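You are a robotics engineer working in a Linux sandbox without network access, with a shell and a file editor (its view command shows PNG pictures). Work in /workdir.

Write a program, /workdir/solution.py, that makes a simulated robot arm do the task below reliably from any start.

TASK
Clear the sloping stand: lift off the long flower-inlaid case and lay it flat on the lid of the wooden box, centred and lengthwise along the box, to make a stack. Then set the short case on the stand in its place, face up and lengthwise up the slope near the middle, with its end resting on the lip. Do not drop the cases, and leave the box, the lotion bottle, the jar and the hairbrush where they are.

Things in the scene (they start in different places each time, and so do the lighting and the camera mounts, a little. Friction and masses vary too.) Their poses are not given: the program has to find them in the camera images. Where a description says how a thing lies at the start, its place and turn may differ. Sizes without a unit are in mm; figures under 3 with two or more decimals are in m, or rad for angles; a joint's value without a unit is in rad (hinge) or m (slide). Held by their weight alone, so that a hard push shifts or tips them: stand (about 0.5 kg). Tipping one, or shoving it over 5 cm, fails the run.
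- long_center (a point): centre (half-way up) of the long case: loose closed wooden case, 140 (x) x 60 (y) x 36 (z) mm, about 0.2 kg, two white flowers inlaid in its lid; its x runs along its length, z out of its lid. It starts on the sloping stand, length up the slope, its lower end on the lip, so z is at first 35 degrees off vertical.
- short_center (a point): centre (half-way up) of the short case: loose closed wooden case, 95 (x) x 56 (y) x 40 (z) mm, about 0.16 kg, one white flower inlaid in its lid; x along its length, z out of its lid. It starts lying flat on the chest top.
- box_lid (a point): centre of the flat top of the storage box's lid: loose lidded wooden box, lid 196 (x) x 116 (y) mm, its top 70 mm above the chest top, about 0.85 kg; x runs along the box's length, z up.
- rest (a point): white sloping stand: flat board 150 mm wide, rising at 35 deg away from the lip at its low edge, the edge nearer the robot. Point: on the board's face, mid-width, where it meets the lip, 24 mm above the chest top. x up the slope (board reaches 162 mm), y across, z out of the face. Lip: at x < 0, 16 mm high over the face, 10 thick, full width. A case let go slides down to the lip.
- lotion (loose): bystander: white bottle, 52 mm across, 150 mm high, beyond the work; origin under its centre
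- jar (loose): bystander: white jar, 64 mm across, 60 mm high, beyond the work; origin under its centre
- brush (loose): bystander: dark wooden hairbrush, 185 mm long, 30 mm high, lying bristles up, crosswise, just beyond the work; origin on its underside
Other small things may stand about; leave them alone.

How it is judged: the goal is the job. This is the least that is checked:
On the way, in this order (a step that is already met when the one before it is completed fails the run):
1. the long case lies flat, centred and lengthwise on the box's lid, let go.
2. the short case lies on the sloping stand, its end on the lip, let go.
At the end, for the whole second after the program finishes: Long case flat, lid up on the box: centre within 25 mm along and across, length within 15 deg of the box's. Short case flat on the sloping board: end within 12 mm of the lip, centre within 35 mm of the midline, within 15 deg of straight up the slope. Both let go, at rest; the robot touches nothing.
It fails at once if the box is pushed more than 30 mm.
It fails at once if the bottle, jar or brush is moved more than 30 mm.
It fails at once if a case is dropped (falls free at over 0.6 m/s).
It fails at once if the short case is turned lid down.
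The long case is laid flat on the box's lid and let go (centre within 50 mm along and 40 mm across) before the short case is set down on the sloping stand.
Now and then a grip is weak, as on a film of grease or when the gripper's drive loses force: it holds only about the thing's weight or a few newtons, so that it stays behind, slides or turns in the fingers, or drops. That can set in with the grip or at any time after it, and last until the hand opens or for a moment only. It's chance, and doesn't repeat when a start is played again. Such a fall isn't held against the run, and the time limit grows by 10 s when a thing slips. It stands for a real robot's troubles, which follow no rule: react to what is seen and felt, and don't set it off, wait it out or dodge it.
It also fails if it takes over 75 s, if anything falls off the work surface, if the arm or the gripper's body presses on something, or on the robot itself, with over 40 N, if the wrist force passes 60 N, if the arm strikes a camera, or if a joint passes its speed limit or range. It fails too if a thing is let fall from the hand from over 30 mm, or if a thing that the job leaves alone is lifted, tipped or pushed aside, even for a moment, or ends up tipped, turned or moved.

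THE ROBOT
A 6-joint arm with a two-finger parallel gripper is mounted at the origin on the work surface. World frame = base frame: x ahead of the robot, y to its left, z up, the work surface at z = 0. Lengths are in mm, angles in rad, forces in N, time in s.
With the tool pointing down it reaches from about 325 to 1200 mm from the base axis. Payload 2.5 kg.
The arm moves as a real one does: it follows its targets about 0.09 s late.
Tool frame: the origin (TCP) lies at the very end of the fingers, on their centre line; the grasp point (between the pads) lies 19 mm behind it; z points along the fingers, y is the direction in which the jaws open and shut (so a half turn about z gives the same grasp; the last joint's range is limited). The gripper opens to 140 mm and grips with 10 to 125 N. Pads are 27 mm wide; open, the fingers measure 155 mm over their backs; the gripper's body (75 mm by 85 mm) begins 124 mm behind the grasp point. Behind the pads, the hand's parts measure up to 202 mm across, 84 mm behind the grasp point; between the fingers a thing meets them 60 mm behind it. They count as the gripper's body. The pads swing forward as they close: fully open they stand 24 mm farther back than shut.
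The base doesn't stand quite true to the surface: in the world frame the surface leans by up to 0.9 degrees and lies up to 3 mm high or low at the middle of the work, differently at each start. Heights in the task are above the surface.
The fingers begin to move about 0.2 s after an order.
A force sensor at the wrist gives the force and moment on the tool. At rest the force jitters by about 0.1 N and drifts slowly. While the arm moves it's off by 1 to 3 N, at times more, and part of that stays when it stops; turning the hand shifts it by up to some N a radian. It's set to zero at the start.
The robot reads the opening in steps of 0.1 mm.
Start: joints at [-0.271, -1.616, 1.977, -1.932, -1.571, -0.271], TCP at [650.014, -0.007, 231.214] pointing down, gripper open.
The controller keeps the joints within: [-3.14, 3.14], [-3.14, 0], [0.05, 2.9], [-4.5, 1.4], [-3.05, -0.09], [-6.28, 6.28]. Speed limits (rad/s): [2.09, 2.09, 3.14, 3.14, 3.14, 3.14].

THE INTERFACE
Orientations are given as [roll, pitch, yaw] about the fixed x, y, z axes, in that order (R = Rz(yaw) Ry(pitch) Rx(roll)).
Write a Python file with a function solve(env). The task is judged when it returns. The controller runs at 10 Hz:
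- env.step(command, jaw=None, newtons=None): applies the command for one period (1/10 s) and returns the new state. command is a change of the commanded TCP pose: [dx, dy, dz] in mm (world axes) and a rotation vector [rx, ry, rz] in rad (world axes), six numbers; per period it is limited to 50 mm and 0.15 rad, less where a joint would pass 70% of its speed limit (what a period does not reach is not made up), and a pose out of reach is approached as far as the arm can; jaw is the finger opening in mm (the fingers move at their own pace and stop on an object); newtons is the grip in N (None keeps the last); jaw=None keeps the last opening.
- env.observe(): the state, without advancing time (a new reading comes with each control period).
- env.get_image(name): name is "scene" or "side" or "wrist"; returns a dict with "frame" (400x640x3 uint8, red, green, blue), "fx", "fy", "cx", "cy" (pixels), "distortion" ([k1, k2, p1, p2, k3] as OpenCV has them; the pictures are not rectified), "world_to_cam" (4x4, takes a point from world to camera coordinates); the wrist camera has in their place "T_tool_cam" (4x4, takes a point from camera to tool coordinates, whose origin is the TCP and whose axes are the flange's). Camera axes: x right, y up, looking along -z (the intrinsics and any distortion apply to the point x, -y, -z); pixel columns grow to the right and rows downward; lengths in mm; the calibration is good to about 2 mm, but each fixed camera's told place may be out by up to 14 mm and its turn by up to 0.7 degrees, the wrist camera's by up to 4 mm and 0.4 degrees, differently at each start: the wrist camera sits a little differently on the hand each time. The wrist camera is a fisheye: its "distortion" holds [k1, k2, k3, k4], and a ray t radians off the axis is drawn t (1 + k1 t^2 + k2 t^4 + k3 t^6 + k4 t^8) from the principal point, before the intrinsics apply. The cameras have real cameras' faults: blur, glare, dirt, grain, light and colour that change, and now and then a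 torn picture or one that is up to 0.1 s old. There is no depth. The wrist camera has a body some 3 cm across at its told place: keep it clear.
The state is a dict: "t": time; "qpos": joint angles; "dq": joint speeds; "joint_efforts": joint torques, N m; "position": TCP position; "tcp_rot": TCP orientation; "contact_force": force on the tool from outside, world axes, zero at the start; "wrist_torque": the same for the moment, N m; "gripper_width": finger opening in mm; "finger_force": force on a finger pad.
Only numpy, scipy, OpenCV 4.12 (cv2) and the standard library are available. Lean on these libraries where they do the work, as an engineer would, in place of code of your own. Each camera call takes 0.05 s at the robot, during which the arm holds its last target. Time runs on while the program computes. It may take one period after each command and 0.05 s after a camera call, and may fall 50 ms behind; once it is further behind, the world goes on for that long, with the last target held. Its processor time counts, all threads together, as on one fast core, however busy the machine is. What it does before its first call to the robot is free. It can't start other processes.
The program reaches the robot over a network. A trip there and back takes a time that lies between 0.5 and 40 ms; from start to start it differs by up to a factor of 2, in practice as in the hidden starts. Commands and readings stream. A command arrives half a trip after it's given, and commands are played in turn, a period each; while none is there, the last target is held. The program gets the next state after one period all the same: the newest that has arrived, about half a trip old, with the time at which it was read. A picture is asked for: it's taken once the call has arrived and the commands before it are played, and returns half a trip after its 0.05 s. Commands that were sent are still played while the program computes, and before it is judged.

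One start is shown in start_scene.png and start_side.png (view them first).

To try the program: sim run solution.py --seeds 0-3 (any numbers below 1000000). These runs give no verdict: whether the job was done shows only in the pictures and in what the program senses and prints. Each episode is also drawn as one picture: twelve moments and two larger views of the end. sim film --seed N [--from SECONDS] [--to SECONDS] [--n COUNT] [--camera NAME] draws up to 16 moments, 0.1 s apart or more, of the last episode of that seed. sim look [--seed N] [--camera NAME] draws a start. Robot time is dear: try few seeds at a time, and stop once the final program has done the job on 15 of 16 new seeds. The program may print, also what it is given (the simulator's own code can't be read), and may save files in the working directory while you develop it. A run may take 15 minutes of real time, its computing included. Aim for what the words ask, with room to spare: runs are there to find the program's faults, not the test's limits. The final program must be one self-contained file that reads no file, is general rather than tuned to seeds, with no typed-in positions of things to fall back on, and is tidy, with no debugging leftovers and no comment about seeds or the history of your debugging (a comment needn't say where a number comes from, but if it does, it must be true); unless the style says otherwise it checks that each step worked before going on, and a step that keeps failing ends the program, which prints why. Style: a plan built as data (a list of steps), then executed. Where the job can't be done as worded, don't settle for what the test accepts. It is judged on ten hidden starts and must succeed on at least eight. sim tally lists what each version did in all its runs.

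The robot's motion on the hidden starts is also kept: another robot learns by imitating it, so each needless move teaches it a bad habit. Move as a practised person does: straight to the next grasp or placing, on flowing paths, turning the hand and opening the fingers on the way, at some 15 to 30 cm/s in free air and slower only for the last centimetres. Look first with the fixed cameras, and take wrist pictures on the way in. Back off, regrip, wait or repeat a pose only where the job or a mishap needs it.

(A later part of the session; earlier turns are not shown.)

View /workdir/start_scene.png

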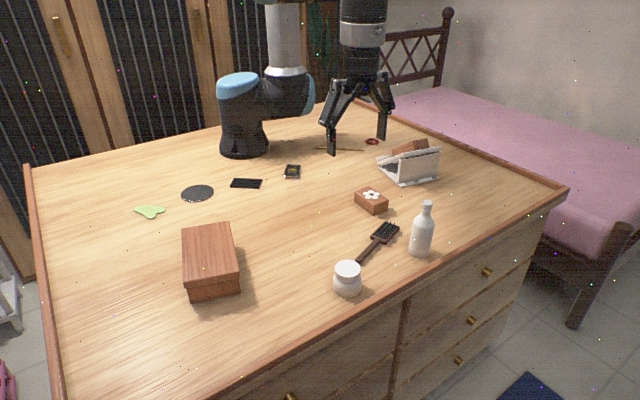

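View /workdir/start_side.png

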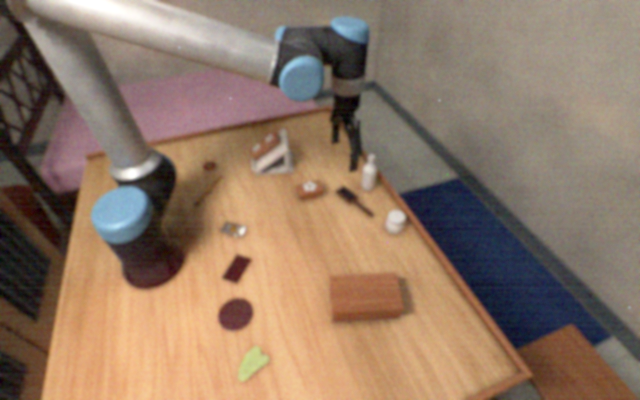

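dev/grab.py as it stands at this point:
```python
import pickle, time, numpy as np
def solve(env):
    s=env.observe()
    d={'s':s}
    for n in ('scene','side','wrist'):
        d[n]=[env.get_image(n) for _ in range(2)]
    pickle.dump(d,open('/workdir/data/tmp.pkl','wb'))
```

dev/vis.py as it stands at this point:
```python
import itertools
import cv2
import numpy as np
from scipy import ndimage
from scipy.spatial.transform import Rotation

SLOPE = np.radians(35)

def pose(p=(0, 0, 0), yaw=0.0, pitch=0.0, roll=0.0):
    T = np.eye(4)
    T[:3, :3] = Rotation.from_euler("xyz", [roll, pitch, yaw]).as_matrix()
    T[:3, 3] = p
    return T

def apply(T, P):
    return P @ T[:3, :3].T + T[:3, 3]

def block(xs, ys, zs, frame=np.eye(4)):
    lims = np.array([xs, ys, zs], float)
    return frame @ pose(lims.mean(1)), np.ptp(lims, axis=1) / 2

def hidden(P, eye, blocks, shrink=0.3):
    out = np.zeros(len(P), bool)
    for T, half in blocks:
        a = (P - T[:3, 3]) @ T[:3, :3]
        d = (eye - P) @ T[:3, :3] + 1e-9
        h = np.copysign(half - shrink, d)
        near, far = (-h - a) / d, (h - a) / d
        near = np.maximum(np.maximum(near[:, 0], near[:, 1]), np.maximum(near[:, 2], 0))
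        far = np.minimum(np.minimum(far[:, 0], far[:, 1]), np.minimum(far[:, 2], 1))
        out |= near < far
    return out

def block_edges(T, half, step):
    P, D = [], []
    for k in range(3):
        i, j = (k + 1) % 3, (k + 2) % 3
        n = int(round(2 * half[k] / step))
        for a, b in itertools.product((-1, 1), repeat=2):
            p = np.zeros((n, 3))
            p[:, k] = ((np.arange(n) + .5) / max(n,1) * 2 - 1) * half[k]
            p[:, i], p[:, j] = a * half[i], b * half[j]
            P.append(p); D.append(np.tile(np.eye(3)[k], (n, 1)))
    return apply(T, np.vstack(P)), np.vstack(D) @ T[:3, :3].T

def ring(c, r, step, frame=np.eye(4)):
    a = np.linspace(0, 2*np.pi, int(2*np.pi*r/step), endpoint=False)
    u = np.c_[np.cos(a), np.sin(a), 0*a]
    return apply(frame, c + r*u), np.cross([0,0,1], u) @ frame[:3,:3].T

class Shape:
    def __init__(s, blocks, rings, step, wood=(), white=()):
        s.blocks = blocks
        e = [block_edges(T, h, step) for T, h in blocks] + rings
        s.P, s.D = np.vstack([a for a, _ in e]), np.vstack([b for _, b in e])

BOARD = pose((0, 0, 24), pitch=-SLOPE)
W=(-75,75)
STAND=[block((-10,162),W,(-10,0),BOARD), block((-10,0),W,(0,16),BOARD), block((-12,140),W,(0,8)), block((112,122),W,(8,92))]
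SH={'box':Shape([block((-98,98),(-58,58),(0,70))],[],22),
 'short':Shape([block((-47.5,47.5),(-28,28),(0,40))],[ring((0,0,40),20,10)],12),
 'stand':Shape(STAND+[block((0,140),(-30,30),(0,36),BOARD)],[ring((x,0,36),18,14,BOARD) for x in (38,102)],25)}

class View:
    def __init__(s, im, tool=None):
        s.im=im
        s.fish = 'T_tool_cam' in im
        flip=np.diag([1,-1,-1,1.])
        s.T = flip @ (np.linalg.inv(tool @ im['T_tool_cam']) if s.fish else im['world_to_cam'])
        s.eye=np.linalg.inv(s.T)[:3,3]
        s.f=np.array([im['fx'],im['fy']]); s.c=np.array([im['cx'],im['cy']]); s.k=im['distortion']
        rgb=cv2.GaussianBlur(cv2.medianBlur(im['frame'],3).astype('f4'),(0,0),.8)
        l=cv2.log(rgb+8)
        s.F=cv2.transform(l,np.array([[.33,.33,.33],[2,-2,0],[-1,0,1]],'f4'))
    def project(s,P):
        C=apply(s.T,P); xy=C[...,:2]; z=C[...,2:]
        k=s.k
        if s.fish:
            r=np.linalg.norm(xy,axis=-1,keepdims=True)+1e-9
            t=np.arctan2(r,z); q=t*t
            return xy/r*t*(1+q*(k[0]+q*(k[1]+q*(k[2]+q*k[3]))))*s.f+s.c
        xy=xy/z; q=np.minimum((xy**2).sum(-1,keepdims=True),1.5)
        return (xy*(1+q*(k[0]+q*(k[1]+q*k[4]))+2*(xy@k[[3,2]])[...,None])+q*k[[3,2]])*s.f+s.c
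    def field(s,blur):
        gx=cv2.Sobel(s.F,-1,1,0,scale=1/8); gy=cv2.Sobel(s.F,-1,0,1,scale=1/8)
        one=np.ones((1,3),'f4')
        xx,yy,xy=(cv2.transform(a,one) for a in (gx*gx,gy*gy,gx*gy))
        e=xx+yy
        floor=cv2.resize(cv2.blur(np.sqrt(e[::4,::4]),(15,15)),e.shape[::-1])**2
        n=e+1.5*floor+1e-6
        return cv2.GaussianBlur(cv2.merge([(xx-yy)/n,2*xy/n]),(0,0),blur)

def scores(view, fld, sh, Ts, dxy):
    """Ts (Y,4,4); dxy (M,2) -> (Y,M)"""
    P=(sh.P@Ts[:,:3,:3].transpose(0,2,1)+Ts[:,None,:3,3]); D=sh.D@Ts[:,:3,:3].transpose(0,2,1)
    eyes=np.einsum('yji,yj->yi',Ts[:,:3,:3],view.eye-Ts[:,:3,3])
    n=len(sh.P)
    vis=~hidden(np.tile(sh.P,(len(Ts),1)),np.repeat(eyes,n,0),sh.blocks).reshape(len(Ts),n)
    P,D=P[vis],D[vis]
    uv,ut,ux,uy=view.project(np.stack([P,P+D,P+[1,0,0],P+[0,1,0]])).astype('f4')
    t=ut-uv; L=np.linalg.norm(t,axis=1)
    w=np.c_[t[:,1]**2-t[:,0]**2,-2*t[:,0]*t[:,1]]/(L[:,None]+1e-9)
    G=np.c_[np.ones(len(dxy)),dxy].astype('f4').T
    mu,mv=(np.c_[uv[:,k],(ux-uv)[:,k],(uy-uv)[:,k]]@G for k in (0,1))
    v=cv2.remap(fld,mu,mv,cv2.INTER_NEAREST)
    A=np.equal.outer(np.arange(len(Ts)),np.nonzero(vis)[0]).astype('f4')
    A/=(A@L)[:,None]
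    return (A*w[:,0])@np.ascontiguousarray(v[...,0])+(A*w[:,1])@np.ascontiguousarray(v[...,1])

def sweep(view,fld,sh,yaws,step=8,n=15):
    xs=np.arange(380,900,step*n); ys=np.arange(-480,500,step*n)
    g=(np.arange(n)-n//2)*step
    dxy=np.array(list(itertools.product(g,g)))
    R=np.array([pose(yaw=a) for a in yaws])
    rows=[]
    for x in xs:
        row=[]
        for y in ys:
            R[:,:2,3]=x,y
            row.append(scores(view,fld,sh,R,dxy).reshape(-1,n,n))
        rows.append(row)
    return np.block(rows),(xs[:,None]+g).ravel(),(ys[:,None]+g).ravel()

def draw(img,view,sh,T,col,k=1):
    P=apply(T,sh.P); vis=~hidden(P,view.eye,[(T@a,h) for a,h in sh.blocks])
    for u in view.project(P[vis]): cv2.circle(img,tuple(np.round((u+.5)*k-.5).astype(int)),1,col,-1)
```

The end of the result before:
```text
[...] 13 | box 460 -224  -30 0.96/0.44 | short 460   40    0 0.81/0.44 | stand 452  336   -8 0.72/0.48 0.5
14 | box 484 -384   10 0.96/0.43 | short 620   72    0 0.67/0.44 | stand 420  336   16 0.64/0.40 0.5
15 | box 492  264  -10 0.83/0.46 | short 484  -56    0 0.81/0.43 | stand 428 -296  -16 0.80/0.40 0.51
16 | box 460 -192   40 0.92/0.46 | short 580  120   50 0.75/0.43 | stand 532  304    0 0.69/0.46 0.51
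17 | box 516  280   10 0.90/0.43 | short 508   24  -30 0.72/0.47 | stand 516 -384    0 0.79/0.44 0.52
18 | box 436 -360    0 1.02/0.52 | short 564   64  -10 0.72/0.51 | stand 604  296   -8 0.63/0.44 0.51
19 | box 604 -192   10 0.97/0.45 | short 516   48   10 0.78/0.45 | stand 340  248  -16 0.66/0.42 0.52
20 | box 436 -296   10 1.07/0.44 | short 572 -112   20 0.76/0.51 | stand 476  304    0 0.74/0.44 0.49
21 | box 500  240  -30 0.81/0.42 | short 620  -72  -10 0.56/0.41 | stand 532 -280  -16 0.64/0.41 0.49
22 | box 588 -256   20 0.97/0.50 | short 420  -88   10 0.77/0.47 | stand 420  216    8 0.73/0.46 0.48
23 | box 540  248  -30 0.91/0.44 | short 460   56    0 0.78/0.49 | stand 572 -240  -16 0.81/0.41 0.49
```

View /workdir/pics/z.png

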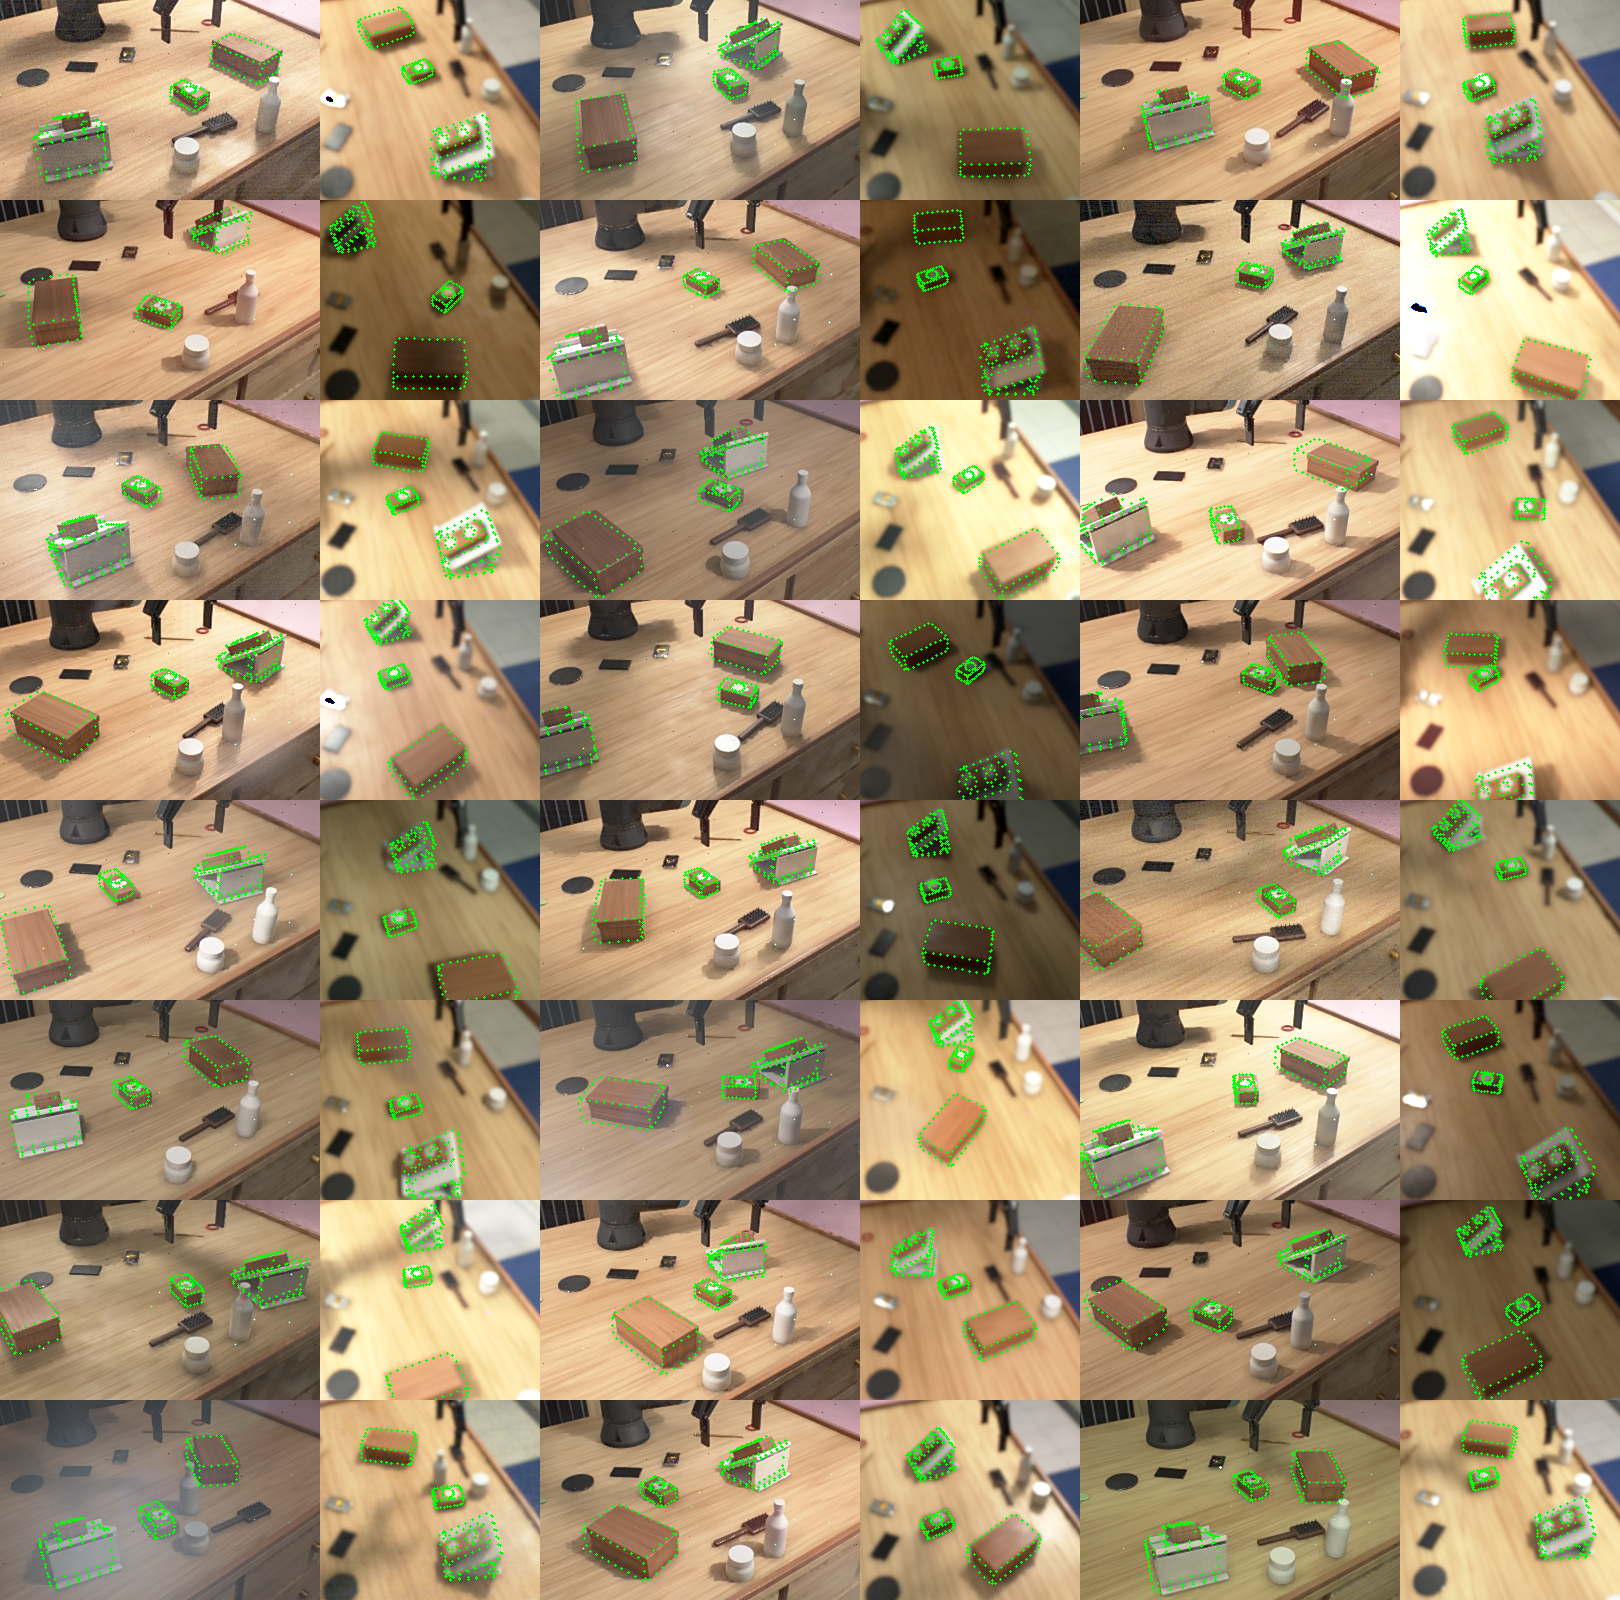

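```bash
cd /workdir; cat dev/vis.py > dev/probe.py; sed -i 's/np.arange(380,900/np.arange(320,900/' dev/probe.py; cat >> dev/probe.py <<'E'
import pickle
def solve(env):
    V=[View(env.get_image(n)) for n in('scene','side')]; F=[v.field(1.5) for v in V]
    est={}
    for name,sh in SH.items():
        yaws=np.radians(np.arange(-48,49,8) if name=='stand' else np.arange(-90,90,10))
        S=[]
        for v,f in zip(V,F):
            a,xs,ys=sweep(v,f,sh,yaws); S.append(a)
        J=sum(ndimage.maximum_filter(a,(1,3,3)) for a in S)
        k,i,j=np.unravel_index(J.argmax(),J.shape)
        est[name]=pose((xs[i],ys[j],0),yaws[k])
    s=env.observe(); print('t',s['t'])
    cmd=pose(s['position'],*s['tcp_rot'][::-1]); log=[]; pics=[]
    def snap(tag):
        a=env.observe(); im=env.get_image('wrist'); pics.append((tag,im,a,env.observe()))
    def go(T,n,jaw,tag):
        nonlocal cmd
        d=np.r_[T[:3,3]-cmd[:3,3],Rotation.from_matrix(T[:3,:3]@cmd[:3,:3].T).as_rotvec()]
        for i,w in enumerate(np.diff((1-np.cos(np.linspace(0,np.pi,n+1)))/2)):
            log.append(env.step(d*w,jaw=jaw))
            if i>n*.4 and i%2: snap(tag+'_m')
        cmd=T
        for _ in range(4): log.append(env.step(np.zeros(6)))
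        snap(tag); print(tag,log[-1]['qpos'].round(2),log[-1]['contact_force'].round(1),log[-1]['gripper_width'])
    dn=pose(roll=np.pi)
    go(est['stand']@BOARD@pose((70,0,120))@dn,20,90,'stand')
    go(est['stand']@BOARD@pose((70,0,55))@dn,8,90,'stand')
    go(est['stand']@pose((70,0,200))@dn,12,60,'stand')
    go(est['short']@pose((0,0,170))@dn,16,90,'short')
    go(est['short']@pose((0,0,60))@dn,8,90,'short')
    go(est['short']@pose((0,0,170))@dn,8,90,'short')
    go(est['box']@pose((0,0,140))@dn,16,60,'box')
    pickle.dump((est,pics,log),open('/workdir/data/tmp.pkl','wb'))
E
for s in 15 19; do sim run dev/probe.py --seeds $s; mv data/tmp.pkl data/probe_$s.pkl; done
python3 - <<'E'
import pickle,cv2,numpy as np
o=[]
for s in (15,19):
    est,pics,log=pickle.load(open(f'/workdir/data/probe_{s}.pkl','rb'))
    r=[p for p in pics if '_m' not in p[0]]
    o+=[r[i][1]['frame'][...,::-1] for i in (0,1,2,4,6)]+[pics[3][1]['frame'][...,::-1]]
    print([(round(p[2]['t'],3),round(p[3]['t'],3)) for p in pics[:8]],[round(l['t'],3) for l in log[:26]])
cv2.imwrite('/workdir/pics/z.png',np.vstack([np.hstack(o[i:i+3]) for i in range(0,12,3)]))
E
```

View /workdir/pics/z.png

```text
seed 15: ran (16.15 s, 0.52 s of it while the program computed)
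  peaks (forces smoothed over 0.04 s; joint_speed as a share of its limit): {'wrist_N': 4.64, 'joint_speed': 0.47}
  printed:
    t 0.6583
    stand [-1.42 -2.18  2.65 -2.33 -1.02 -1.06] [ 0.3 -0.2  0.3] 90.024
    stand [-1.3  -1.93  2.69 -2.67 -1.06 -0.93] [ 0.1 -0.3  0.6] 90.024
    stand [-0.88 -1.7   2.12 -1.98 -1.57 -0.6 ] [ 0.3 -0.4  0.1] 60.06
    short [-0.48 -1.87  2.3  -2.   -1.57 -0.48] [-0.1  0.   0.4] 90.024
    short [-0.48 -1.73  2.43 -2.27 -1.57 -0.48] [-0.  -0.1  0.4] 90.024
    short [-0.48 -1.87  2.3  -2.   -1.57 -0.48] [-0.5 -0.2  0.1] 90.024
    box [ 0.17 -1.7   2.23 -2.1  -1.57  0.35] [ 0.5 -0.1  0. ] 60.06
seed 15 drawn, picture: /workdir/pics/film_27_15.png
1 run
seed 19: ran (15.83 s, 0.53 s of it while the program computed)
  peaks (forces smoothed over 0.04 s; joint_speed as a share of its limit): {'wrist_N': 5.58, 'joint_speed': 0.45}
  printed:
    t 0.6583
    stand [ 0.63 -2.11  2.66 -2.52 -2.04  0.81] [ 0.2 -0.2 -0.1] 90.024
    stand [ 0.53 -1.95  2.72 -2.79 -2.    0.71] [0.1 0.2 0. ] 90.024
    stand [ 0.13 -1.95  2.29 -1.91 -1.57  0.41] [ 0.1 -0.  -0.2] 60.06
    short [-0.25 -1.81  2.25 -2.02 -1.57 -0.42] [-0.2  0.6 -0. ] 90.024
    short [-0.25 -1.67  2.38 -2.28 -1.57 -0.42] [-0.6  0.2 -0.2] 90.024
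    short [-0.25 -1.81  2.25 -2.02 -1.57 -0.42] [ 0.1  0.1 -0.4] 90.024
    box [-0.59 -1.58  2.12 -2.11 -1.57 -0.76] [-0.1  0.3 -0. ] 60.06
seed 19 drawn, picture: /workdir/pics/film_28_19.png
1 run
[(1.658, 1.733), (1.933, 2.008), (2.208, 2.283), (2.483, 2.567), (2.767, 2.85), (3.05, 3.125), (3.525, 3.6), (4.2, 4.275)] [0.758, 0.858, 0.958, 1.058, 1.158, 1.258, 1.358, 1.458, 1.558, 1.658, 1.833, 1.933, 2.108, 2.208, 2.383, 2.483, 2.667, 2.767, 2.95, 3.05, 3.225, 3.325, 3.425, 3.525, 3.7, 3.8]
[(1.658, 1.733), (1.933, 2.0), (2.2, 2.267), (2.467, 2.533), (2.733, 2.808), (3.008, 3.075), (3.475, 3.542), (4.142, 4.208)] [0.758, 0.858, 0.958, 1.058, 1.158, 1.258, 1.358, 1.458, 1.558, 1.658, 1.833, 1.933, 2.1, 2.2, 2.367, 2.467, 2.633, 2.733, 2.908, 3.008, 3.175, 3.275, 3.375, 3.475, 3.642, 3.742]
```

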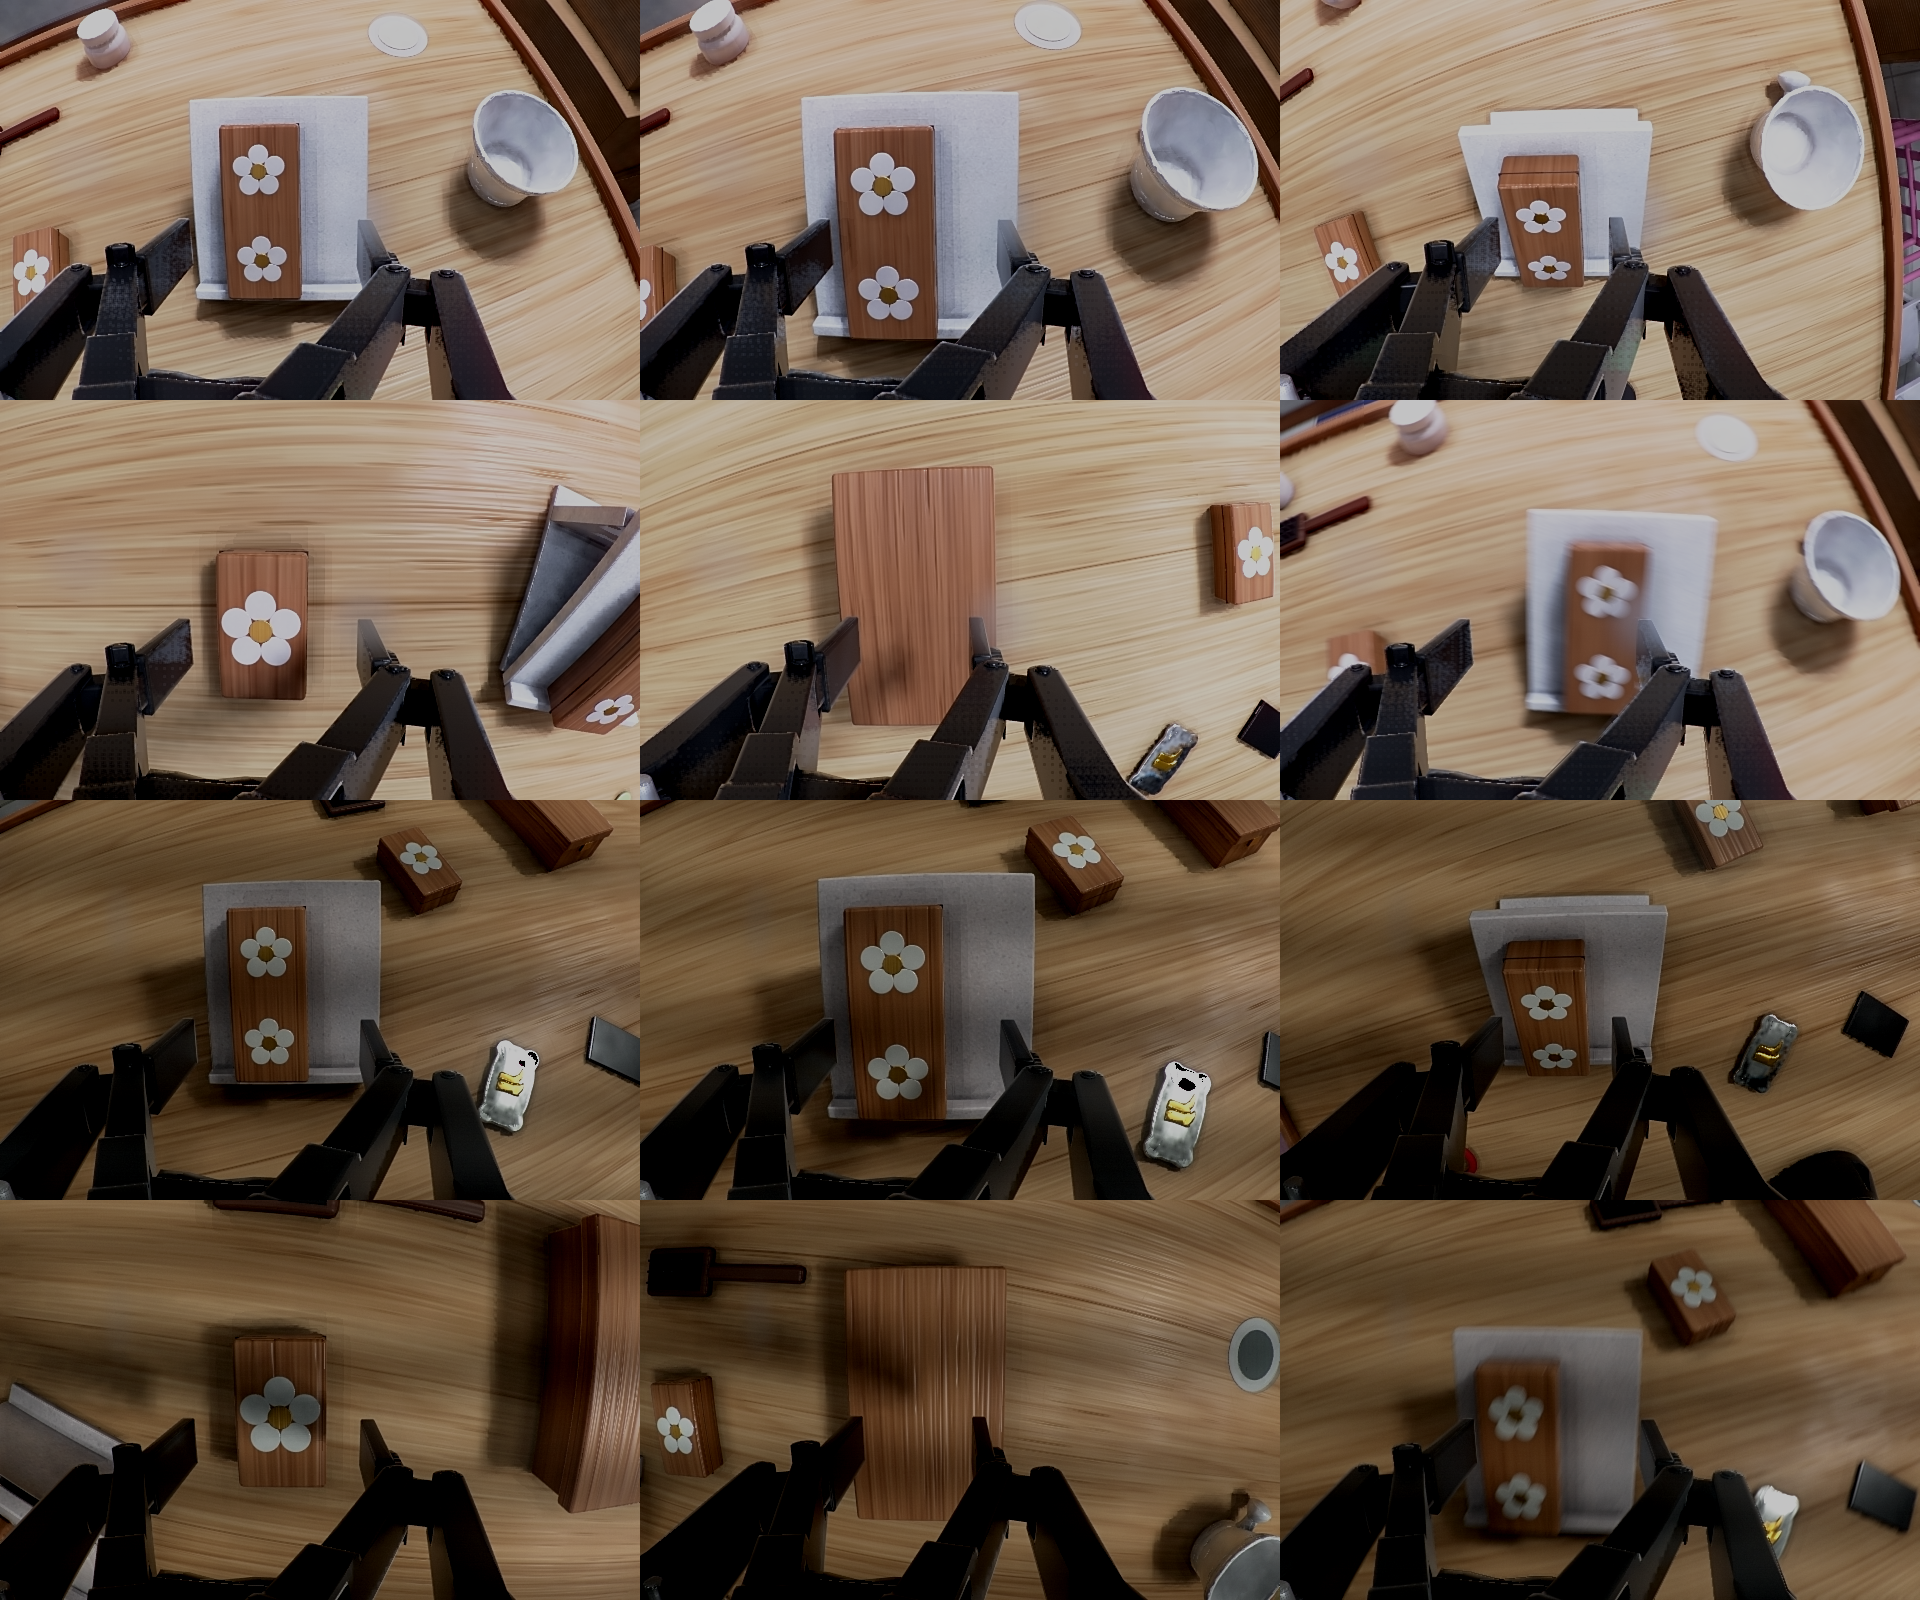

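```bash
cd /workdir; cat > dev/t2.py <<'E'
import sys,pickle,time; sys.path.insert(0,'dev')
from vis import *
np.set_printoptions(precision=1,suppress=True,linewidth=200)
def tool(s): return pose(s['position'],*s['tcp_rot'][::-1])
def twist(x):
    T=np.eye(4); T[:3,3]=x[:3]; T[:3,:3]=Rotation.from_rotvec(x[3:]).as_matrix(); return T
MIX=np.array([[.33,.33,.33],[2,-2,0],[-1,0,1]],'f4')
def fit(v,sh,T,sig,occ=(),Rs=(14,10,6,4,3,3)):
    rgb=cv2.GaussianBlur(v.im['frame'].astype('f4'),(0,0),.8)
    x=np.zeros(6); T0=T
    for R in Rs:
        P=apply(T,sh.P); vis=~hidden(P,v.eye,[(T@a,h) for a,h in sh.blocks]+list(occ))
        p=sh.P[vis]; P=P[vis]; D=sh.D[vis]@T[:3,:3].T
        q=v.project(np.stack([P,P+D]+[P+T[:3,k] for k in range(3)]))
        t=q[1]-q[0]; t/=np.linalg.norm(t,axis=1)[:,None]; n=np.c_[-t[:,1],t[:,0]]
        g=((q[2:]-q[0])*n).sum(-1).T; J=np.c_[g,np.cross(p,g)]
        o=np.arange(-R-2,R+3)
        m=(q[0][:,None]+o[:,None]*n[:,None]).astype('f4')
        pr=cv2.remap(rgb,m,None,1)
        d=np.linalg.norm(((pr[:,2:]-pr[:,:-2])/(pr.mean(1,keepdims=True)+8))@MIX.T,axis=2)
        c=d[:,1:-1]; pk=(c>=d[:,:-2])&(c>=d[:,2:])
        k=(c*pk*np.exp(-.5*(o[2:-2]/R)**2)).argmax(1); i=np.arange(len(k))
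        a,b,cc=d[i,k],d[i,k+1],d[i,k+2]
        r=k-R+np.clip((a-cc)/(2*(a-2*b+cc)-1e-9),-.5,.5)
        w0=pk[i,k]*b*b/(b*b+.1**2); dx=np.zeros(6)
        for _ in range(6):
            w=w0/(1+((r-J@dx)/(R/4))**2)
            dx=np.linalg.solve((J.T*w)@J+np.diag(1/sig**2),(J.T*w)@r-x/sig**2)
        x+=dx; T=T0@twist(x)
    return T,np.mean(w)
def rect(v,T,z,L,Wd,k=6):
    X,Y=np.meshgrid(np.arange(L*k,-L*k-1,-1)/k,np.arange(Wd*k,-Wd*k-1,-1)/k,indexing='ij')
    im=cv2.remap(v.im['frame'][...,::-1].copy(),v.project(apply(T,np.stack([X,Y,X*0+z],-1))).astype('f4'),None,2)
    return im
if __name__=='__main__':
  sig=np.array([15,15,5,.01,.01,.1])
  LONG=Shape([block((-70,70),(-30,30),(0,36))],[],3); SHORT=Shape([block((-47.5,47.5),(-28,28),(0,40))],[],3); BOX=Shape([block((-98,98),(-58,58),(60,70))],[],3)
  BD=Shape(STAND[:2],[],4)
  o=[]
  for s in (15,19):
    est,pics,log=pickle.load(open(f'data/probe_{s}.pkl','rb'))
    r=[p for p in pics if '_m' not in p[0]]
    for i,(tag,im,a,b) in enumerate(r):
        v=View(im,tool(b))
        for nm,sh,T,z in {'stand':[('long',LONG,est['stand']@BOARD@pose((70,8,0)),36),('board',BD,est['stand']@BOARD,0)],'short':[('short',SHORT,est['short'],40)],'box':[('box',BOX,est['box'],70)]}[tag]:
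            T,q=fit(v,sh,T,sig); print(s,i,nm,T[:3,3],np.degrees(Rotation.from_matrix(T[:3,:3]).as_euler('xyz')),round(q,2))
            if i in (1,4) and nm!='board':
                R=rect(v,T,z,76,36); o.append(R)
                g=R[...,0].astype(float); m=(g>(np.percentile(g,92)+np.percentile(g,40))/2).astype('u1')
                m[:,:50]=0;m[:,-50:]=0; e=50 if nm=='long' else 200; m[:e]=0;m[-e:]=0
                for c in cv2.findContours(cv2.morphologyEx(m,cv2.MORPH_CLOSE,np.ones((5,5))),cv2.RETR_EXTERNAL,1)[0]:
                    if len(c)<500: continue
                    p=np.c_[76-c[:,0,1]/6,36-c[:,0,0]/6]
                    from scipy.optimize import least_squares
                    def res(x):
                        a=x[4]+np.arange(5)*2*np.pi/5; C=x[:2]+x[2]*np.c_[np.cos(a),np.sin(a)]
                        return np.linalg.norm(p[:,None]-C,axis=2).min(1)-x[3]
                    print('   flower',np.round(least_squares(res,[*p.mean(0),13,8,0],loss='soft_l1',f_scale=.3).x,2).tolist())
  cv2.imwrite('pics/z.png',np.hstack(o))
E
python3 dev/t2.py
```

View /workdir/pics/z.png

```text
15 0 long [ 475.4 -306.8   57.8] [ -0.7 -34.5 -15.2] 0.26
15 0 board [ 430.  -297.9   13.6] [  2.8 -34.3 -19.6] 0.22
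15 1 long [ 477.6 -304.8   55.6] [ -0.3 -34.4 -14.9] 0.35
   flower [-36.81, 12.27, 12.67, 7.51, -0.01]
   flower [34.59, 11.55, 12.68, 7.61, -0.01]
   flower [-0.4, -6.69, 56.24, 32.35, 0.3]
15 1 board [ 426.4 -306.    22.7] [ -1.1 -35.4 -14.4] 0.23
15 2 long [ 474.6 -312.5   58.5] [ -5.4 -35.4  -7.2] 0.24
15 2 board [ 417.8 -299.3    7.2] [  3.7 -34.4 -21.4] 0.28
15 3 short [487.1 -58.2   2.5] [0.  0.8 1.3] 0.28
15 4 short [487.7 -59.6   0.2] [-0.1  0.  -0.3] 0.31
   flower [-1.81, 18.89, 15.9, 9.08, -0.02]
15 5 short [487.1 -59.6   3. ] [-0.2  0.6  0. ] 0.3
15 6 box [498.  263.3  -1.1] [-0.   0.8 -9.5] 0.28
19 0 long [404.1 249.7  60.5] [  0.9 -35.6 -15.2] 0.82
19 0 board [334.5 244.3  26.1] [ -0.2 -33.4 -15.1] 0.31
19 1 long [400.6 237.6  60.9] [ -0.7 -35.9 -14.7] 0.45
   flower [-35.46, -21.05, 13.92, 6.95, 0.05]
   flower [-36.48, 12.01, 12.55, 7.48, -0.01]
   flower [34.67, 11.21, 12.58, 7.59, -0.01]
   flower [38.5, -25.84, 21.62, 11.95, -0.38]
19 1 board [337.1 247.8  30.9] [  0.1 -35.9 -15.2] 0.3
19 2 long [395.1 232.5  54.5] [ -3.  -35.5 -11.2] 0.31
19 2 board [324.1 254.5  -5.1] [  3.8 -33.9 -21.5] 0.29
19 3 short [523.3  52.5 -12.7] [-0.1  1.2  9.4] 0.7
19 4 short [522.6  51.4 -10.6] [-0.8  0.9 10.2] 0.64
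   flower [-0.1, 0.92, 16.33, 9.63, 0.0]
19 5 short [523.3  52.4 -13. ] [-0.2  1.1  9.5] 0.71
19 6 box [ 602.6 -186.7   -7.3] [ 0.2 -0.1  9.4] 0.63
```

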